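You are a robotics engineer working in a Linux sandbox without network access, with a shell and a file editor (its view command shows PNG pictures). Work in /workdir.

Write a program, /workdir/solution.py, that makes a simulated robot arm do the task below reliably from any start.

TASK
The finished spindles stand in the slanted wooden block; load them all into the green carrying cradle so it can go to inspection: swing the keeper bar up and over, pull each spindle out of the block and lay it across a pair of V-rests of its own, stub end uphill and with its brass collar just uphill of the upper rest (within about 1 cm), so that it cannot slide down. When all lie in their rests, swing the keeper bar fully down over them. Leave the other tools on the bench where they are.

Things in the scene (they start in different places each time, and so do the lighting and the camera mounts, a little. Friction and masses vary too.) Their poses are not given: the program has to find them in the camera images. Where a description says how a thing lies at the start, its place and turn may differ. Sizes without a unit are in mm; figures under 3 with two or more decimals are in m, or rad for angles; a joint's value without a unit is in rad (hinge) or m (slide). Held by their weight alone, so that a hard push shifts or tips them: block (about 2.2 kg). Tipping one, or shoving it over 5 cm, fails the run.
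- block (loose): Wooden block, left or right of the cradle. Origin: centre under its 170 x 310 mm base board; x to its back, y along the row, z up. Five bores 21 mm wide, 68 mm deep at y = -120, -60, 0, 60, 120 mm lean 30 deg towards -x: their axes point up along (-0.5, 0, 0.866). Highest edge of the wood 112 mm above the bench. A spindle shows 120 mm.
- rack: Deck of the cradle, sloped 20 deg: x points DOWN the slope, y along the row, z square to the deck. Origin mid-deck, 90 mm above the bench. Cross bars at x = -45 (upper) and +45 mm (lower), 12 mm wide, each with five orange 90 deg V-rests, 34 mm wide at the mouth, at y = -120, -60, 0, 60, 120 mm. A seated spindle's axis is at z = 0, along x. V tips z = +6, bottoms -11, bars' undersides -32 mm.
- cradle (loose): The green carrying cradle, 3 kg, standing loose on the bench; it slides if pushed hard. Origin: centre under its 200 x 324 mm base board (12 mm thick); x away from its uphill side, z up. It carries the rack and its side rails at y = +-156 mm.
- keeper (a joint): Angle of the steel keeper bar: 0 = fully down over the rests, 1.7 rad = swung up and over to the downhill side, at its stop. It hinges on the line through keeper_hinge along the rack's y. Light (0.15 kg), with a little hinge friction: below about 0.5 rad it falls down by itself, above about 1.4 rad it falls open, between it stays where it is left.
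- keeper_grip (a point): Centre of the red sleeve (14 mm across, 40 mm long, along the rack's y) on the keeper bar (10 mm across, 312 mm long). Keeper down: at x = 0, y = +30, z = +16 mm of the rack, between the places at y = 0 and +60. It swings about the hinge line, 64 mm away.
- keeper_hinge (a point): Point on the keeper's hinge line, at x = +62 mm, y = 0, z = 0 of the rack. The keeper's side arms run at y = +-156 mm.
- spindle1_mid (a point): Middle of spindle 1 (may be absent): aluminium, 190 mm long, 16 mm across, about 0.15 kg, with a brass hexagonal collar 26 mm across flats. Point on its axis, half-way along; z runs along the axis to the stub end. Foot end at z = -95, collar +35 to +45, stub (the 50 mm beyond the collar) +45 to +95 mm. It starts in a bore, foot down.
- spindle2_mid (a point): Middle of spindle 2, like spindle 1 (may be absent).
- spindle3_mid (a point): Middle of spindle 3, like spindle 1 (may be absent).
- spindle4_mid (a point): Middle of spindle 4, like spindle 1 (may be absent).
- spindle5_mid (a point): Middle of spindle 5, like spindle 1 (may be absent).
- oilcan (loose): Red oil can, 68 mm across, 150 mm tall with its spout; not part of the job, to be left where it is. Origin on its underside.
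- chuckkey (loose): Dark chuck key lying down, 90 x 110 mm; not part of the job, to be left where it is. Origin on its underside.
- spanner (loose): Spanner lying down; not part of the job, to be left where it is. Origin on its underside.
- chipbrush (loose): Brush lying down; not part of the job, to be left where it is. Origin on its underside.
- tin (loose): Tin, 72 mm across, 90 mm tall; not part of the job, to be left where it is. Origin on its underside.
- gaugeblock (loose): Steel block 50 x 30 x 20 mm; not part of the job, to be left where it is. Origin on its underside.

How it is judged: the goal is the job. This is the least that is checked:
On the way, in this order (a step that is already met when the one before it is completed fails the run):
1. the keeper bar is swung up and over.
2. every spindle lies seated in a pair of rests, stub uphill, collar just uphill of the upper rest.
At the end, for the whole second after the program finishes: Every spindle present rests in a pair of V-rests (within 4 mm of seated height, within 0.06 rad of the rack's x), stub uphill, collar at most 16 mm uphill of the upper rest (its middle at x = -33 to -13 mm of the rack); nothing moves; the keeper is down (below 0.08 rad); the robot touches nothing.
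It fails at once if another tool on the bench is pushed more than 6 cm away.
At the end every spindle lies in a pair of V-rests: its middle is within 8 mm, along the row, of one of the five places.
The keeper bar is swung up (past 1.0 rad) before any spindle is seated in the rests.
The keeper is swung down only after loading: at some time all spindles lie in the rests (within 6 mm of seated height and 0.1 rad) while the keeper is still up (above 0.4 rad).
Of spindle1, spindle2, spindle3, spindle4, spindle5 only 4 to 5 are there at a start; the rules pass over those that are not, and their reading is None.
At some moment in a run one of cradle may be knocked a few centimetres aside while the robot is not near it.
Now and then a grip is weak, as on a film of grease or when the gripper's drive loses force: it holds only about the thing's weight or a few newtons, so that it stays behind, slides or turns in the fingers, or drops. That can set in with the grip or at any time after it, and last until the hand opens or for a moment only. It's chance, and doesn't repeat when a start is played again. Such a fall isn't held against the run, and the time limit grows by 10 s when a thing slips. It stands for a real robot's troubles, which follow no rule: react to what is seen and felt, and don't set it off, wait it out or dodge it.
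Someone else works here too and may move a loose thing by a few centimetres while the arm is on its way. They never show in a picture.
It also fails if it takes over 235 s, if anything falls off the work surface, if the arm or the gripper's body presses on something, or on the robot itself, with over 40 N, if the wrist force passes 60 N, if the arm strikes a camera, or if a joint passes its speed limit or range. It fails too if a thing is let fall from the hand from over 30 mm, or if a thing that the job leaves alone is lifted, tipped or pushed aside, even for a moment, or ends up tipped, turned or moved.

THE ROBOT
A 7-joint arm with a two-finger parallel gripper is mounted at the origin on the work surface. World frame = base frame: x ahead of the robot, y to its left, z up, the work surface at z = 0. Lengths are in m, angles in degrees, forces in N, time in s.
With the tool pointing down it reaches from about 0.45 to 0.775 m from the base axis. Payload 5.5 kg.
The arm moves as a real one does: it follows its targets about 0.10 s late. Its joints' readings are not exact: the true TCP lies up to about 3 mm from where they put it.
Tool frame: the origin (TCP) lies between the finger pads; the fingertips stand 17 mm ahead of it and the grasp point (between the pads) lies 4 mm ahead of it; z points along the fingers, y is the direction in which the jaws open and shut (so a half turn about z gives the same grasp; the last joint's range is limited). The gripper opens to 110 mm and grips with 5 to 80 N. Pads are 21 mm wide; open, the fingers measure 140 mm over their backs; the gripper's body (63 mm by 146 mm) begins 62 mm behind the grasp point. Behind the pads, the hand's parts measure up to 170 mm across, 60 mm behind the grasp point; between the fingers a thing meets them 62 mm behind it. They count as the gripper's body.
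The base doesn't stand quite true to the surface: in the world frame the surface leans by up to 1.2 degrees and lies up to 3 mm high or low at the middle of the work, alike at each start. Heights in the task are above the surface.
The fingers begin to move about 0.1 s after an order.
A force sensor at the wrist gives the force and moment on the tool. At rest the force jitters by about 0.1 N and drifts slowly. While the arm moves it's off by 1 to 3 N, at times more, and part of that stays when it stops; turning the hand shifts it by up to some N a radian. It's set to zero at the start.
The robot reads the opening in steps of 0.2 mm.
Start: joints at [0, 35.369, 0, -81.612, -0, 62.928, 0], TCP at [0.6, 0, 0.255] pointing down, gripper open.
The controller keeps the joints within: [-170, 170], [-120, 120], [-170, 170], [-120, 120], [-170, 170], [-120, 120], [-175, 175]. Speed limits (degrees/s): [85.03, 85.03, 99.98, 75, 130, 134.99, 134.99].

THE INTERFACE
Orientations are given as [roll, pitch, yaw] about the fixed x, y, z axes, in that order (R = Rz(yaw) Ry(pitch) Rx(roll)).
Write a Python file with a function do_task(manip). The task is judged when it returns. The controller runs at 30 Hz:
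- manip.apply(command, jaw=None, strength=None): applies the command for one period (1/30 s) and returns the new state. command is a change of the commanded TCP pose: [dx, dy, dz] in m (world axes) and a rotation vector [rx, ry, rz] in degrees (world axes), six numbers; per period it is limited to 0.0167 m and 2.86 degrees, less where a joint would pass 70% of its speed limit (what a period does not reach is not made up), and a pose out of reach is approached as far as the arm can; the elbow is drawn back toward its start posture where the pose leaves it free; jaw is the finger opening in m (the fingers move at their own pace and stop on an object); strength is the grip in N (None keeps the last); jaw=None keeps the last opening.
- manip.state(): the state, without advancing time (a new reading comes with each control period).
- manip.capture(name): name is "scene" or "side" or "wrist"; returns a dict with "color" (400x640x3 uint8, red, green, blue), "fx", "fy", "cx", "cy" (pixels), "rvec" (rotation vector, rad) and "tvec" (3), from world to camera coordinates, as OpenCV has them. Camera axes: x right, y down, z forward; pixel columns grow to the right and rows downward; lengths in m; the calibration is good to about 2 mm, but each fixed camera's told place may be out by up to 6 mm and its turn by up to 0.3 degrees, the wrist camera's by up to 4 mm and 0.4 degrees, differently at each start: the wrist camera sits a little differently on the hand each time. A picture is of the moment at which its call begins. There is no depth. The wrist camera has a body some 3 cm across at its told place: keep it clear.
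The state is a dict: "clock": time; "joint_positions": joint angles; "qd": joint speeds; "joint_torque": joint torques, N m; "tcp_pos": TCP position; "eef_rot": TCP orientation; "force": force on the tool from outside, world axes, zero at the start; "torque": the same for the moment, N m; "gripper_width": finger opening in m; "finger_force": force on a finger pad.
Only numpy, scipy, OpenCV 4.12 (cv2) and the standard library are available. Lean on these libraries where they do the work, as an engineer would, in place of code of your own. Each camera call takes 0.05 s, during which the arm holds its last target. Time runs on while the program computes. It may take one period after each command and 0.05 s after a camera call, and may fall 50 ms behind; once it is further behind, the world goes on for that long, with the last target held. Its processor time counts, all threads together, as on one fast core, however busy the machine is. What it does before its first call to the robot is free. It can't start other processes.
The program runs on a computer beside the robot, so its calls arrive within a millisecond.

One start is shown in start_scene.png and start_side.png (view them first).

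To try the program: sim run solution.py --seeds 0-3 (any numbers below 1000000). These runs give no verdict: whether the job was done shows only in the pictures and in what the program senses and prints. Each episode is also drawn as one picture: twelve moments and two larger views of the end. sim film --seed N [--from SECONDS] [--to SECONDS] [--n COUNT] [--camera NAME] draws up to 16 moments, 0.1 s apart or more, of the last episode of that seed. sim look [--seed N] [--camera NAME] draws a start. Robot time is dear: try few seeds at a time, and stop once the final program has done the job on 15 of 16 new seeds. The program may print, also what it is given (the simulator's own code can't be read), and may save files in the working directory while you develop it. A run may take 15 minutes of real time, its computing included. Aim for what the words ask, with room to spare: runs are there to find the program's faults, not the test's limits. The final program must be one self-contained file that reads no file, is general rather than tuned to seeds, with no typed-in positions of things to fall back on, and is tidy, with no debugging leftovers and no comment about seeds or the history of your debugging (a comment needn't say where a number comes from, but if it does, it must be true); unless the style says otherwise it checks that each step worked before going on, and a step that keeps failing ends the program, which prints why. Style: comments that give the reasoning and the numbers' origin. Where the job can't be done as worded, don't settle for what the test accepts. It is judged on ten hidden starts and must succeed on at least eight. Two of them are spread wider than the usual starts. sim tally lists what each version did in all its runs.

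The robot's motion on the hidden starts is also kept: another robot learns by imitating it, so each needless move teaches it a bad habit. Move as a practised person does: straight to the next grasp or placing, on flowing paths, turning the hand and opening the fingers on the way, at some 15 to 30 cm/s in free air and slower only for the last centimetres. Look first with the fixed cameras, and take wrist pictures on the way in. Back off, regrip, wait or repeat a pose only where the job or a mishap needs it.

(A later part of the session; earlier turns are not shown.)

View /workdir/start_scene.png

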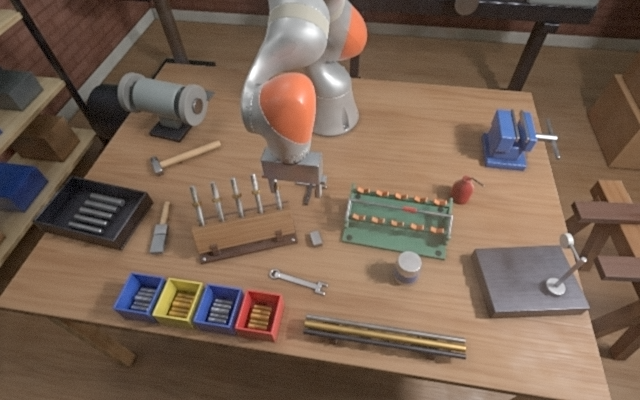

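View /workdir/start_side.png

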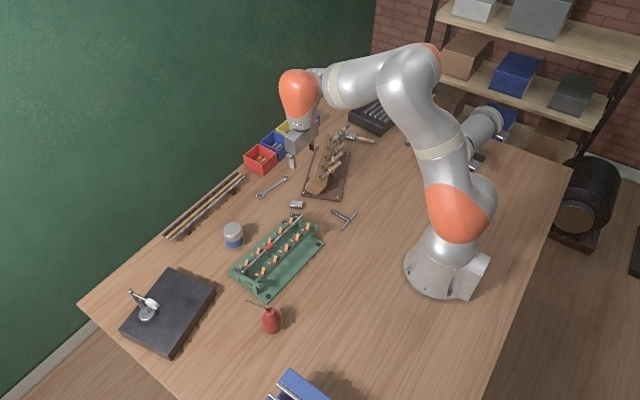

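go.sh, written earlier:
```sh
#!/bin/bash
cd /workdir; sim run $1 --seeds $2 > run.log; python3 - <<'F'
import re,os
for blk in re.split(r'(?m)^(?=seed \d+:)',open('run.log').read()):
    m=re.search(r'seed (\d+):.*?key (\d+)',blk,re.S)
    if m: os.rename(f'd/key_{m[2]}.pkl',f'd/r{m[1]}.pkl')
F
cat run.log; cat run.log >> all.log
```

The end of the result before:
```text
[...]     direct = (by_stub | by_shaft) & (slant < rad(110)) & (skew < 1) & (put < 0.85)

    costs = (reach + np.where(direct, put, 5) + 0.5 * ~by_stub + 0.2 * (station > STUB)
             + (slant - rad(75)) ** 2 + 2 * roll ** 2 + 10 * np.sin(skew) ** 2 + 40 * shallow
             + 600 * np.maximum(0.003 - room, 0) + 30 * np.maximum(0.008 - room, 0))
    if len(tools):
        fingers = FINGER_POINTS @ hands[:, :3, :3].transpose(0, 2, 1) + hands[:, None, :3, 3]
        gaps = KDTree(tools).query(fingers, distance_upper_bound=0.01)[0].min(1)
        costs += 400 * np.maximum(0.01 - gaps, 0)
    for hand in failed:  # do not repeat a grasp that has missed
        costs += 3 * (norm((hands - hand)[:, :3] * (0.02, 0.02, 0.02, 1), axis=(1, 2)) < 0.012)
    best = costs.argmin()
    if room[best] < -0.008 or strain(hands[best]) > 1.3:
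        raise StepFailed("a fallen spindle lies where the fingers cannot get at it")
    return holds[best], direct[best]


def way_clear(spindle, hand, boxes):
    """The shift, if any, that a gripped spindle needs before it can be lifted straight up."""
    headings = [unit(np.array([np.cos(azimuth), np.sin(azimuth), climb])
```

```bash
cd /workdir && sed -n 1,700p solution.py
```

```bash
cd /workdir && wc -l solution.py && cat go.sh ends.py ed.py && sim tally | tail -20
```

```text
"""Load the spindles from the slanted block into the carrying cradle.

The fixed cameras find block and cradle to within a centimetre. Wrist pictures
taken on the way in refine each grasp and each placing, and notice when a thing
has been moved. Motions are overlapping strokes, so the hand only stops where it
grips or lets go.

Units are m, rad, s and N. Poses are 4x4 matrices. Sizes come from the task
description unless a comment says that they were measured in pictures.
"""
from collections import deque
from functools import cached_property
from itertools import combinations, product

import cv2
import numpy as np
from scipy.optimize import linear_sum_assignment
from scipy.spatial import KDTree
from scipy.spatial.transform import Rotation

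cv2.setNumThreads(1)  # The processor time of all threads is charged.


class StepFailed(Exception):
    """A step did not work and cannot be repaired."""


# ---------------------------------------------------------------- geometry

X, Y, Z = np.eye(3)
inv, norm, rad = np.linalg.inv, np.linalg.norm, np.radians


def frame(position=(0, 0, 0), turn=(0, 0, 0)):
    pose = np.eye(4)
    pose[:3, :3] = cv2.Rodrigues(np.array(turn, float))[0]
    pose[:3, 3] = position
    return pose


def unit(v):
    return v / (norm(v, axis=-1, keepdims=True) + 1e-12)


def frame_along(position, z, y_hint):
    """Pose with the given z axis and its y axis as near to y_hint as can be."""
    z = unit(z)
    x = unit(np.cross(y_hint, z))
    pose = frame(position)
    pose[:3, :3] = np.column_stack([x, np.cross(z, x), z])
    return pose


def at(pose, points):
    return np.asarray(points) @ pose[:3, :3].T + pose[:3, 3]


def shifted(pose, offset):
    return frame(offset) @ pose


def turn_of(pose):
    return Rotation.from_matrix(pose[:3, :3]).as_rotvec()


def lattice(centre, spans, steps):
    axes = [np.arange(-span, span + 1e-9, step) for span, step in zip(spans, steps)]
    return np.stack(np.meshgrid(*axes), -1).reshape(-1, len(axes)) + centre


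ROW = 0.06 * np.arange(-2, 3)             # y of the bores and of the rests
RACK = frame(0.09 * Z, rad(20) * Y)       # the deck in the cradle's frame
CRADLE_BOARD = np.array([0.1, 0.162, 0.006])    # half sizes
BLOCK_BOARD = np.array([0.085, 0.155, 0.005])
SHAFT_RADIUS, HALF_LENGTH, COLLAR = 0.008, 0.095, 0.04
BORE_MOUTH = np.array([0.0, 0.0, 0.097])  # measured in pictures
BORE_AXIS = np.array([-0.5, 0.0, 0.866])
# 5 mm of play over 68 mm of bore let a spindle lean 4 deg more than its bore.
LEAN_AXIS = np.array([-np.sin(rad(34)), 0.0, np.cos(rad(34))])
KEEPER_OPEN = 1.7


def standing(bore):
    """Pose, in the block, of the spindle in a bore: 120 of its 190 mm show."""
    return frame_along(BORE_MOUTH + ROW[bore] * Y + 0.025 * LEAN_AXIS, LEAN_AXIS, Y)


def sleeve(angle):
    """Centre of the keeper's red sleeve in the cradle's frame."""
    return at(RACK @ frame(0.062 * X, angle * Y), (-0.062, 0.03, 0.016))


# ---------------------------------------------------------------- pictures

class View:
    """One picture with its camera. Colours are log ratios, which shade leaves alone."""

    def __init__(self, shot, camera=None, hand=None, jaw=0.0):
        self.rgb = shot["color"]
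        self.camera = inv(frame(shot["tvec"], shot["rvec"])) if camera is None else camera
        self.eye = self.camera[:3, 3]
        self.focal = shot["fx"]
        lens = np.array([[shot["fx"], 0, shot["cx"]], [0, shot["fy"], shot["cy"]], [0, 0, 1]])
        self.projection = lens @ inv(self.camera)[:3]
        self.hand, self.jaw = hand, jaw

    def pixels(self, points, pose=np.eye(4)):
        """Where points, given in the frame pose, show in the picture."""
        points = np.asarray(points)
        flat = cv2.perspectiveTransform(points.reshape(-1, 1, 3), self.projection @ pose)
        return flat.reshape(points.shape[:-1] + (2,))

    @staticmethod
    def sample(image, pixels):
        """Values at a 2D array of pixels; zero outside the picture."""
        return cv2.remap(image, pixels.astype(np.float32), None, cv2.INTER_LINEAR)

    @cached_property
    def clear(self):
        """1 where the robot's own hand does not block the wrist camera."""
        mask = np.zeros(self.rgb.shape[:2], np.float32)
        mask[2:-2, 2:-2] = 1
        if self.hand is not None:
            for side in (-1, 1):
                finger = [(x, side * (self.jaw / 2 + y), z) for x in (-0.012, 0.012)
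                          for y in (-0.001, 0.017) for z in (-0.058, 0.018)]
                hull = cv2.convexHull(self.pixels(at(self.hand, finger)).astype(np.int32))
                cv2.fillConvexPoly(mask, hull, 0)
            mask[int(self.pixels(at(self.hand, BODY_EDGE))[1]) - 3:] = 0
        return mask

    def shows(self, points):
        return self.sample(self.clear, self.pixels(points)[None]).min() > 0.99

    @cached_property
    def log(self):
        # The added 8 keeps the noise of dark pixels from blowing up.
        return cv2.log(cv2.GaussianBlur(self.rgb.astype(np.float32), (5, 5), 0.8) + 8)

    def mix(self, *weights):
        return cv2.transform(self.log, np.array([weights], np.float32))

    # Each channel is scaled so that the contrast it is used for is about 1.

    @cached_property
    def green(self):
        """High on the cradle, low on wood, lower on the rests, lowest on the sleeve."""
        return self.mix(-2.5, 2.5, 0)

    @cached_property
    def grey(self):
        """Higher on aluminium than on anything coloured."""
        return -abs(self.mix(3, -3, 0)) - abs(self.mix(0, 4, -4))

    @cached_property
    def yellow(self):
        """Hue between purple and yellow-green, counted from that of the wood around."""
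        hue = self.mix(-12, 24, -12)
        few = hue[::8, ::8]
        return hue - np.median(np.append(few[abs(few) < 2], np.float32(0)))

    @cached_property
    def maroon(self):
        """0 to 1: the block's base board, which is purplish but not a strong red or blue."""
        return np.clip(np.minimum(-self.yellow, 3 - 4 * abs(self.green + 0.9)), 0, 1)

    @cached_property
    def brass(self):
        """0 to 1: yellowish, with more red than green unless glare has clipped the red."""
        reddish = np.maximum(-5 * self.green, self.rgb[..., 0] > 225)
        return np.clip(np.minimum(self.yellow / 2, reddish), 0, 1)


BODY_EDGE = np.array([-0.0315, 0, -0.058])  # the gripper body's edge under the camera


def edge_strength(profiles):
    """Strength of an edge along profiles that run from inside a thing to outside.

    In a single channel the thing must be the higher side; in colour any step counts.
    """
    step = profiles[:, :-2] - profiles[:, 2:]
    return step if step.ndim == 2 else norm(step, axis=2)


def fit_edges(view, image, outline, pose, prior, sigmas, reaches):
    """Move a pose until the model's outline lies on edges in the image.

    outline(eye) gives points, tangents and outward directions in the model's frame.
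    The pose is tied to the prior with sigmas (shift, turn) along the model's axes.
    Each round looks for edges within its reach (pixels) and solves a reweighted
    least squares problem. Returns the pose and the share of the outline that fits.
    """
    stiffness = np.diag(np.asarray(sigmas, float) ** -2)
    for reach in reaches:
        points, tangents, outward = outline(at(inv(pose), view.eye))
        pixels = view.pixels(at(pose, points))
        seen = view.sample(view.clear, pixels[None])[0] > 0.99
        if seen.sum() < 8:
            return pose, 0.0
        points, tangents, outward, pixels = (a[seen] for a in (points, tangents, outward, pixels))
        flow = (view.pixels(at(pose, points[:, None] + 1e-4 * np.eye(3))) - pixels[:, None]) / 1e-4
        along = unit(np.einsum("ni,nij->nj", tangents, flow))
        across = along[:, ::-1] * (1, -1)
        across *= np.sign(np.einsum("ni,nij,nj->n", outward, flow, across))[:, None]

        offsets = np.arange(-reach - 2, reach + 3)
        line = pixels[:, None] + offsets[:, None] * across[:, None]
        strength = edge_strength(
            sum(view.sample(image, line + k * along[:, None]) for k in (-2, 0, 2)) / 3)
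        nearness = 1 - 0.5 * (offsets[2:-2] / reach) ** 2
        peak = 1 + np.argmax(strength[:, 1:-1] * nearness, axis=1)
        before, top, after = (strength[np.arange(len(peak)), peak + k] for k in (-1, 0, 1))
        found = (top > 0.08) & (top >= before) & (top >= after)
        gap = offsets[peak + 1] + found * (after - before) / (4 * top - 2 * (before + after) + 1e-6)

        push = np.einsum("nij,nj->ni", flow, across)
        jacobian = np.hstack([push, np.cross(points, push)])
        home = inv(pose) @ prior
        pull = stiffness @ np.r_[home[:3, 3], turn_of(home)]
        miss = gap
        for scale in (reach, reach / 2, 1.0, 1.0):
            weighted = jacobian.T * (found / (1 + (miss / scale) ** 2) ** 2)
            step = np.linalg.solve(weighted @ jacobian + stiffness, weighted @ gap + pull)
            miss = gap - jacobian @ step
        pose = pose @ frame(step[:3], step[3:])
    return pose, float(np.mean(found & (abs(miss) < 1.5)))


def box_edges(pose, half, spacing):
    """Samples on a box's edges: point, tangent and the two adjoining face normals."""
    rows = []
    for i in range(3):
        tangent, first, second = np.roll(np.eye(3), -i, axis=0)
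        count = max(1, round(2 * half[i] / spacing))
        for share in (2 * np.arange(count) + 1) / count - 1:
            rows += [((share * tangent + a + b) * half, tangent, a, b)
                     for a in (first, -first) for b in (second, -second)]
    edges = np.array(rows) @ pose[:3, :3].T
    edges[:, 0] += pose[:3, 3]
    return edges


def silhouette(edges, eye):
    """The samples of box_edges where one face looks at the eye and the other away."""
    facing = np.einsum("nki,ni->nk", edges[:, 2:], eye - edges[:, 0]) > 0
    rim = edges[facing[:, 0] != facing[:, 1]]
    return rim[:, 0], rim[:, 1], rim[:, 2] + rim[:, 3]


def calibrate_mount(shot, hand, jaw):
    """The wrist camera's true pose on the hand, from where it sees the open pads."""
    told = inv(hand) @ View(shot).camera
    view = View(shot, told)
    half = np.array([0.0105, 0, 0.0133])  # a pad's face; its length measured in pictures
    edges = np.vstack([box_edges(frame((0, side * jaw / 2, 0.017 - half[2])), half, 0.003)
                       for side in (-1, 1)])
    edges = edges[(edges[:, 1, 1] == 0) & (edges[:, 2:, 1].sum(1) > 0)]
    body = BODY_EDGE + np.linspace(-0.025, 0.02, 12)[:, None] * Y
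    points = np.vstack([edges[:, 0], body])
    tangents = np.vstack([edges[:, 1], np.tile(Y, (len(body), 1))])

    shifts = lattice(0, [0.005] * 3, [0.0007] * 3)  # the told place is out by up to 4 mm
    pixels = view.pixels(points + shifts[:, None])
    across = unit(view.pixels(points + 1e-3 * tangents) - view.pixels(points))[:, ::-1] * (1, -1)
    light = view.mix(1, 1, 1)
    contrast = abs(view.sample(light, pixels + across) - view.sample(light, pixels - across))
    start = frame(shifts[np.minimum(contrast, 1.2).sum(1).argmax()])
    error, share = fit_edges(view, view.log, lambda eye: (points, tangents, np.cross(tangents, eye)),
                             start, np.eye(4), [0.003] * 3 + [rad(0.2)] * 3, (2, 2))
    return inv(error) @ told if share > 0.5 else told


# ---------------------------------------------------------------- block and cradle

def board_probes(half, margin):
    """Pairs of points just inside and just outside the rim of a base board."""
    edges = box_edges(frame(half[2] * Z), half, 0.04)
    top = edges[edges[:, 2:, 2].sum(1) > 0]
    outward = top[:, 2] + top[:, 3] - Z
    return top[:, 0] - margin * outward, top[:, 0] + margin * outward


def cradle_probes(margin):
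    """(channel, points where it is high, points beside them where it is low)."""
    rests = np.array([(x, y, -0.003) for x in (-0.045, 0.045) for y in ROW])
    on = np.vstack([rests - 0.011 * Y, rests + 0.011 * Y])
    beside = np.vstack([rests - 0.03 * Y, rests + 0.03 * Y, on + 0.018 * X])
    return [("green", *board_probes(CRADLE_BOARD, margin)),
            ("green", at(RACK, beside), at(RACK, np.vstack([on, on])))]


def block_probes(margin):
    collars = np.array([at(standing(bore), COLLAR * Z) for bore in range(5)])
    return [("maroon", *board_probes(BLOCK_BOARD, margin)),
            ("brass", np.vstack([collars] * 2), np.vstack([collars + 0.03 * Y, collars - 0.03 * Y]))]


def probe_scores(views, probes, bench, places):
    """Mean contrast of the probes for each place (x, y, yaw) on the bench."""
    x, y, yaw = places.astype(np.float32).T[:, :, None]
    cos, sin = np.cos(yaw), np.sin(yaw)
    contrasts = []
    for channel, high, low in probes:
        px, py, pz = np.vstack([high, low]).astype(np.float32).T
        points = np.stack([x + cos * px - sin * py, y + sin * px + cos * py, 0 * x + pz], -1)
        for view in views:
            pixels = view.pixels(points, bench)
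            inner, outer = np.hsplit(view.sample(getattr(view, channel), pixels), 2)
            seen = np.minimum(*np.hsplit(view.sample(view.clear, pixels), 2))
            contrasts.append(np.clip(inner - outer, -1, 1) * seen)
    return np.hstack(contrasts).mean(1)


def search_bench(views, probes, bench=np.eye(4), near=None):
    """Coarse pose of a fixture and its score: anywhere in reach, or near an earlier pose."""
    if near is None:
        places = lattice((0.56, 0, 0), (0.24, 0.48, 1.05), (0.02, 0.02, 0.15))
    else:
        places = lattice((*near[:2, 3], turn_of(near)[2]), (0.075, 0.075, 0.3), (0.015, 0.015, 0.1))
    for margin, keep, spans, steps in ((0.014, 40, (0.008, 0.008, 0.05), (0.008, 0.008, 0.05)),
                                       (0.008, 3, (0.005, 0.005, 0.03), (0.0025, 0.0025, 0.015))):
        best = np.argsort(-probe_scores(views, probes(margin), bench, places))[:keep]
        places = np.vstack([lattice(place, spans, steps) for place in places[best]])
    scores = probe_scores(views, probes(0.005), bench, places)
    x, y, yaw = places[scores.argmax()]
    return bench @ frame((x, y, 0), yaw * Z), float(scores.max())


def rest_edges():
    """Edges of the V-rests: two slabs at 45 deg each, 5 mm thick as measured in pictures."""
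    slabs = [frame((x, y, -0.0113), side * rad(45) * X) @ frame((0, side * 0.012, -0.0025))
             for x in (-0.045, 0.045) for y in ROW for side in (-1, 1)]
    edges = np.vstack([box_edges(RACK @ slab, (0.006, 0.012, 0.0025), 0.007) for slab in slabs])
    return edges[at(inv(RACK), edges[:, 0])[:, 2] > -0.008]  # lower down the slabs merge


REST_EDGES = rest_edges()
CRADLE_EDGES = box_edges(frame(CRADLE_BOARD[2] * Z), CRADLE_BOARD, 0.015)


def cradle_outline(eye, spindles):
    """Outline of rests and base board, less what spindles (poses in the cradle) hide."""
    rests, board = silhouette(REST_EDGES, eye), silhouette(CRADLE_EDGES, eye)
    points, tangents = np.vstack([rests[0], board[0]]), np.vstack([rests[1], board[1]])
< truncated lines 346-401 >
...ps[:2] / (steps[:2] + 2 * (steps[2:4] + steps[4:]) + 0.03)).mean(0)
    shaft = (0.25 * body[on] + 0.9 * (edges - 0.22)) * seen[:-1]  # plain texture gives about 0.22

    # The collar is read round the side that faces the camera, just within and just past its faces.
    around = rad([-75, -40, 0, 40, 75])
    brass = read(view.brass, COLLAR + np.array([-0.0045, 0.0045, -0.007, 0.007]),
                 0.0115 * np.sin(around), 0.012 * np.cos(around)).mean(0)
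    collar = np.float32([0.5, 0.5, -0.25, -0.25]) @ brass * seen[-1]
    return 0.4 * collar + shaft.mean(0) - 0.04 * np.maximum(body[~on], 0).sum(0)


def alike(one, other):
    """Whether two spindle poses can be the same spindle: middles and stubs about agree."""
    points = np.outer((0, HALF_LENGTH), Z)
    return norm(at(one, points) - at(other, points), axis=1).max() < 0.014


def shows_collar(view, spindle):
    """Whether there is brass on the side of the spindle's collar that faces the camera."""
    collar, axis = at(spindle, COLLAR * Z), spindle[:3, 2]
    side = unit(np.cross(axis, collar - view.eye))
    around = rad(np.arange(-75, 76, 15))
    points = collar + 0.012 * (np.outer(np.cos(around), np.cross(axis, side))
                               + np.outer(np.sin(around), side))
    # One facet will do: the others may mirror the bench or a lamp.
    return np.sort(view.sample(view.brass, view.pixels(points)[None])[0])[-4:].mean() > 0.6


def loose_scores(view, mids, axes):
    """spindle_scores for a fixed camera, whose picture may be a centimetre out."""
    offsets = lattice(0, (0.009, 0.009), (0.003, 0.003)) @ view.camera[:3, :2].T
    scores = spindle_scores(view, (mids + offsets[:, None]).reshape(-1, 3),
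                            np.tile(axes, (len(offsets), 1)))
    return scores.reshape(len(offsets), -1).max(0)


def fit_spindle(views, guess, sigmas, pivot=COLLAR, lowest=-HALF_LENGTH):
    """Best matching spindle pose near a guess, and its score (cross-entropy search).

    sigmas say how far the guess may be out: the shift along its x, y and z of the point at
    station pivot, and the turn about its x and y.
    """
    def unpack(samples):
        errors = samples * sigmas
        axes = unit(np.c_[errors[:, 4], -errors[:, 3], np.ones(len(errors))]) @ guess[:3, :3].T
        return at(guess, errors[:, :3] + pivot * Z) - pivot * axes, axes

    random = np.random.default_rng(0)
    samples = random.standard_normal((500, 5))
    for _ in range(8):
        mids, axes = unpack(samples)
        scores = np.mean([spindle_scores(view, mids, axes, lowest) for view in views], axis=0)
        best = np.argsort(0.01 * (samples ** 2).sum(1) - scores)[:20]
        centre = samples[best].mean(0)
        samples = np.vstack([samples[best[:5]], centre + random.standard_normal((120, len(best)))
                             @ (samples[best] - centre) * 1.2 / np.sqrt(len(best))])
    return frame_along(mids[best].mean(0), axes[best].mean(0), guess[:3, 1]), float(scores[best[0]])


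def slipped_pose(views, guess, station, most_sag=1.5):
    """Best match among the ways a held spindle can go: sliding out and sagging foot down."""
    slides, sags = lattice((0.014, most_sag / 2), (0.02, most_sag / 2), (0.002, 0.05)).T
    axes = np.c_[np.sin(sags), 0 * sags, np.cos(sags)] @ guess[:3, :3].T
    mids = at(guess, station * Z) - (station + slides)[:, None] * axes
    scores = spindle_scores(views[0], mids, axes)
    # The wrist picture gives the slide that goes with each sag; the others tell sags apart better.
    picks = [np.where(sags == sag, scores, -1).argmax() for sag in np.unique(sags)]
    votes = scores[picks] + sum(loose_scores(view, mids[picks], axes[picks]) for view in views[1:])
    best = picks[votes.argmax()]
    return fit_spindle(views[:1], frame_along(mids[best], axes[best], guess[:3, 1]),
                       [0.003, 0.001, 0.003, 0.01, 0.02], station + slides[best])


def collar_rays(view, ignore, known):
    """Lines of sight to collar-sized patches of brass, but for ignore and the known spindles."""
    # Where green blends into wood or orange there is a yellowish fringe, but a thin one.
    width = 3 if view.hand is None else 5
    mask = cv2.morphologyEx(np.uint8((view.brass * view.clear > 0.3) & ~ignore), cv2.MORPH_OPEN,
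                            np.ones((width, width), np.uint8))
    _, _, stats, centres = cv2.connectedComponentsWithStats(mask)
    rays = unit(np.c_[centres, np.ones(len(centres))] @ inv(view.projection[:, :3]).T)
    reach = view.eye[2] / np.maximum(-rays[:, 2], 0.1)
    size = np.sqrt(stats[:, cv2.CC_STAT_AREA]) * reach / view.focal
    keep = (size > 0.007) & (size < 0.06)
    for pose in known:
        keep &= norm(np.cross(at(pose, COLLAR * Z) - view.eye, rays), axis=1) > 0.017
    return rays[keep]


def directions(count):
    """Unit vectors spread evenly over the sphere (Fibonacci lattice)."""
    z = np.linspace(-0.999, 0.999, count)
    azimuth = np.pi * (3 - np.sqrt(5)) * np.arange(count)
    return np.c_[np.cos(azimuth) * np.sqrt(1 - z * z), np.sin(azimuth) * np.sqrt(1 - z * z), z]


def stray_guesses(views, ignores, known, all_axes):
    """Rough poses, likeliest first, of spindles that are not among the known ones.

    Collars are placed where two cameras' lines of sight meet, or else on the bench.
    """
    rays = [(view, ray) for view, ignore in zip(views, ignores)
            for ray in collar_rays(view, ignore, known)]
    sightings = [[(view, view.eye + ray * (0.014 - view.eye[2]) / ray[2])] for view, ray in rays]
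    for (one, ray_one), (two, ray_two) in combinations(rays, 2):
        if one is not two:
            depths = np.linalg.lstsq(np.c_[ray_one, -ray_two], two.eye - one.eye, rcond=None)[0]
            sightings.append([(one, one.eye + depths[0] * ray_one),
                              (two, two.eye + depths[1] * ray_two)])
    found = []
    for sighting in sightings:
        collar = np.mean([point for _, point in sighting], axis=0)
        if (norm(sighting[0][1] - collar) > 0.009 or not -0.01 < collar[2] < 0.2
                or collar[0] < 0.1 or norm(collar[:2]) > 0.85):
            continue
        axes = all_axes if len(sighting) > 1 else all_axes[abs(all_axes[:, 2]) < 0.06]
        lowest_end = collar[2] - COLLAR * axes[:, 2] - HALF_LENGTH * abs(axes[:, 2])
        axes = axes[lowest_end > -0.011]
        scores = sum(spindle_scores(view, point - COLLAR * axes, axes) for view, point in sighting)
        for _ in range(3):  # the best few directions that differ by 20 deg or more
            axis = axes[scores.argmax()]
            found.append((scores.max(), frame_along(collar - COLLAR * axis, axis, np.cross(axis, Z))))
            scores[axes @ axis > np.cos(rad(20))] = 0
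    return [pose for score, pose in sorted(found, key=lambda item: -item[0]) if score > 0.25]


# ---------------------------------------------------------------- the arm

PERIOD = 1 / 30
# The links of this arm (a KUKA iiwa 14); they give the start pose from the start joints.
SHOULDER, UPPER_ARM, FOREARM, HAND = 0.36, 0.42, 0.40, 0.266
JOINT_SPEEDS = rad([85, 85, 75, 130, 135, 135])  # joint 3, which only swivels, left out


def joints_for(poses):
    """Joints 1, 2, 4, 5, 6, 7 with the elbow up, for one hand pose or an array of them."""
    wrist = poses[..., :3, 3] - HAND * poses[..., :3, 2] - SHOULDER * Z
    span = np.minimum(norm(wrist, axis=-1), UPPER_ARM + FOREARM - 1e-6)
    swing = np.arctan2(wrist[..., 1], wrist[..., 0])
    elbow = np.arccos((span ** 2 - UPPER_ARM ** 2 - FOREARM ** 2) / (2 * UPPER_ARM * FOREARM))
    shoulder = np.arccos(unit(wrist)[..., 2]) - np.arcsin(FOREARM * np.sin(elbow) / span)
    forearm = Rotation.from_euler("ZY", np.stack([swing, shoulder + elbow], -1).reshape(-1, 2))
    hand = forearm.inv().as_matrix().reshape(poses[..., :3, :3].shape) @ poses[..., :3, :3]
    return np.stack([swing, shoulder, elbow, np.arctan2(hand[..., 1, 2], hand[..., 0, 2]),
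                     np.arccos(np.clip(hand[..., 2, 2], -1, 1)),
                     np.arctan2(hand[..., 2, 1], -hand[..., 2, 0])], -1)


def strain(poses):
    """0 for hand poses with room in every joint, about 1 where a joint's room ends."""
    _, _, elbow, twist, bend, spin = np.moveaxis(np.degrees(joints_for(poses)), -1, 0)
    excess = [(elbow - 108) / 10, (45 - elbow) / 25, (bend - 105) / 12, (30 - bend) / 18,
              (abs(twist) - 70) / 50, (abs(spin) - 145) / 20]
    return (np.maximum(excess, 0) ** 2).sum(0)


def lifted(pose, height):
    """The pose raised to at least that height: straight up, if the joints have room for that."""
    lifts = [max(height - pose[2, 3], 0) * Z + out * unit(pose[:3, 3] * (1, 1, 0))
             for out in (0, 0.02, -0.02, 0.05, -0.05, 0.09)]
    return shifted(pose, min(lifts, key=lambda lift: max(
        0.85, *(strain(shifted(pose, share * lift)) for share in (0.3, 0.6, 1)))))


class Stroke:
    """A shift and a turn that start and end at rest. Strokes that overlap add up."""

    def __init__(self, path, turn, start, duration):
        self.path, self.turn = path, turn  # path: share of the way -> shift
        self.start, self.end = start, start + duration

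    def add_to(self, pose, time):
        phase = min(max((time - self.start) / (self.end - self.start), 0), 1)
        share = (1 - np.cos(np.pi * phase)) / 2
        return moved(pose, self.path(share), share * self.turn)


def moved(pose, shift, turn):
    """The pose shifted, and turned about its own origin, in world axes."""
    result = frame(turn=turn) @ pose
    result[:3, 3] = pose[:3, 3] + shift
    return result


def mismatch(error):
    """A pose error as one length: its shift plus what its turn does 8 cm away."""
    return norm(error[:3, 3]) + 0.08 * norm(turn_of(error))


class Arm:
    """Plays a queue of overlapping strokes through the incremental controller."""

    def __init__(self, manip):
        self.manip = manip
        self.jaw, self.strength = None, None
        self.sent = self.pose
        self.recent = deque([self.sent], maxlen=7)
        self.forces = deque([self.force], maxlen=5)
        self.time = 0.0
        self.halt()

    @property
    def pose(self):
        state = self.manip.state()
        turn = Rotation.from_euler("xyz", state["eef_rot"], degrees=True)
        return frame(state["tcp_pos"], turn.as_rotvec())

    @property
    def force(self):
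        return np.array(self.manip.state()["force"])

    @property
    def width(self):
        return self.manip.state()["gripper_width"]

    @property
    def squeeze(self):
        return self.manip.state()["finger_force"]

    def halt(self):
        """Drop what is left of the queued motion."""
        self.origin = self.goal = self.sent
        self.strokes, self.end = [], self.time

    def sweep(self, path, duration, overlap=0.0, turn=np.zeros(3)):
        """Queue a stroke that begins overlap seconds before the last one ends."""
        start = max(self.time, self.end - overlap)
        self.strokes.append(Stroke(path, turn, start, duration))
        self.goal, self.end = moved(self.goal, path(1), turn), max(self.end, start + duration)

    def go(self, target, speed=0.2, overlap=0.0, least=0.3, bow=np.zeros(3)):
        """Queue a stroke, straight but for a bow. speed is its mean; the peak is 1.57 times that."""
        shift, turn = target[:3, 3] - self.goal[:3, 3], turn_of(target @ inv(self.goal))
        duration = max(least, norm(shift) / speed, norm(turn) / rad(48))
        self.sweep(lambda share: share * (shift + 4 * (1 - share) * bow), duration, overlap, turn)

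    def travel(self, target, overlap):
        """Queue a long move that keeps within the joints' ranges."""
        spins = joints_for(np.array([self.goal, target]))[:, -1]
        if abs(spins[1] - spins[0]) > rad(130):
            # The shortest turn might run the last joint into its stop: pass its middle value.
            middle = (self.goal[:3, 3] + target[:3, 3]) / 2
            yaw = np.arctan2(middle[1], middle[0]) - spins.mean()
            lean = min(rad([0, 10, -10, 20, -20]), key=lambda lean: strain(
                frame((norm(middle[:2]), 0, middle[2]), (np.pi + lean) * Y)))
            self.go(moved(frame(middle, yaw * Z) @ frame(turn=np.pi * Y), 0,
                          lean * unit(np.cross(Z, middle))), overlap=overlap)
            overlap = 0.6
        middle = moved(self.goal, (target - self.goal)[:3, 3] / 2, turn_of(target @ inv(self.goal)) / 2)
        # A straight line can pass too near the base for the elbow.
        bows = np.outer(np.arange(0, 0.11, 0.02), unit(middle[:3, 3] * (1, 1, 0)))
        bow = min(bows, key=lambda bow: strain(shifted(middle, bow)) + 5 * norm(bow))
        self.go(target, overlap=overlap, least=0.7, bow=bow)

    def correct(self, target, least=0.35):
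        """Bend the motion under way so that it ends at a new target."""
        self.go(target, speed=0.12, overlap=np.inf, least=least)

    def planned(self, time):
        pose = self.origin
        for stroke in self.strokes:
            pose = stroke.add_to(pose, time)
        return pose

    def tick(self):
        """One control period.

        The controller drops what exceeds its limits (70% of a joint's speed, 2.86 deg
        a period), so the strokes' clock is slowed to stay below them and below 0.33 m/s.
        """
        now, ahead = self.planned(self.time), self.planned(self.time + PERIOD)
        joint_step = np.diff(np.unwrap(joints_for(np.array([now, ahead])), axis=0), axis=0)
        haste = max(1, (abs(joint_step) / (0.58 * PERIOD * JOINT_SPEEDS)).max(),
                    norm(turn_of(ahead @ inv(now))) / rad(2.6),
                    norm(ahead[:3, 3] - now[:3, 3]) / (0.33 * PERIOD))
        self.time += PERIOD / min(haste, 5)
        pose = self.planned(self.time)
        command = np.r_[pose[:3, 3] - self.sent[:3, 3], np.degrees(turn_of(pose @ inv(self.sent)))]
        self.manip.apply(command, jaw=self.jaw, strength=self.strength)
        self.sent = pose
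        self.recent.append(pose)
        self.forces.append(self.force)
        while self.strokes and self.strokes[0].end <= self.time:
            self.origin = self.strokes.pop(0).add_to(self.origin, self.time)

    def run(self, leave=0.0, until=lambda: False):
        """Play all but the last leave seconds. Stops and returns True if until() holds."""
        while self.time < self.end - leave:
            self.tick()
            if until():
                self.halt()
                return True
        return False

    def feel(self, limit, leave=0.0):
        """Like run(), but stops and returns True if the force changes by more than limit."""
        free = np.median(self.forces, axis=0)  # the median passes over the jolt after a picture
        if not self.run(leave, lambda: norm(self.force - free) > limit):
            return False
        # The targets run 0.1 s ahead of the hand; take back what it has not yet travelled.
```

```text
1526 solution.py
#!/bin/bash
cd /workdir; sim run $1 --seeds $2 > run.log; python3 - <<'F'
import re,os
for blk in re.split(r'(?m)^(?=seed \d+:)',open('run.log').read()):
    m=re.search(r'seed (\d+):.*?key (\d+)',blk,re.S)
    if m: os.rename(f'd/key_{m[2]}.pkl',f'd/r{m[1]}.pkl')
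F
cat run.log; cat run.log >> all.log
from u import *
import re
F=re.findall(r'seed (\d+) drawn, picture: (\S+)',open('run.log').read())
I=[]
for s,f in F:
    im=cv2.imread(f)[675:];im=np.hstack([cv2.resize(im[:,:600],(350,270),interpolation=3),cv2.resize(im[110:380,180:420],(240,270))]);cv2.putText(im,s,(5,260),0,.8,(255,255,0),2);I.append(im)
cv2.imwrite('m.png',grid(I,3))
def sub(p,*pairs):
    t=open(p).read()
    for a,b in zip(pairs[::2],pairs[1::2]):
        assert t.count(a)==1,(p,a,t.count(a));t=t.replace(a,b)
    open(p,'w').write(t)
def between(p,a,b,new):
    t=open(p).read();i=t.index(a);j=t.index(b,i) if b else len(t);open(p,'w').write(t[:i]+new+t[j:])
version 1, cap.py: 35 runs, on seeds 0-23; peak wrist force 0 N, highest fall 0 mm, largest shift of a thing to be left alone 0 mm
version 2, survey.py: 3 runs, on seeds 0,8,22; peak wrist force 17 N, highest fall 0 mm, largest shift of a thing to be left alone 0 mm
version 3, dev.py: 28 runs, on seeds 0-8,15-26; peak wrist force 119 N, highest fall 3 mm, largest shift of a thing to be left alone 12 mm
version 4, inj.py: 19 runs, on seeds 1,3,8-14; peak wrist force 62 N, highest fall 181 mm, largest shift of a thing to be left alone 18 mm
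version 5, inj2.py: 4 runs, on seeds 27-30; peak wrist force 28 N, highest fall 38 mm, largest shift of a thing to be left alone 0 mm
The program as it stands hasn't run.
```

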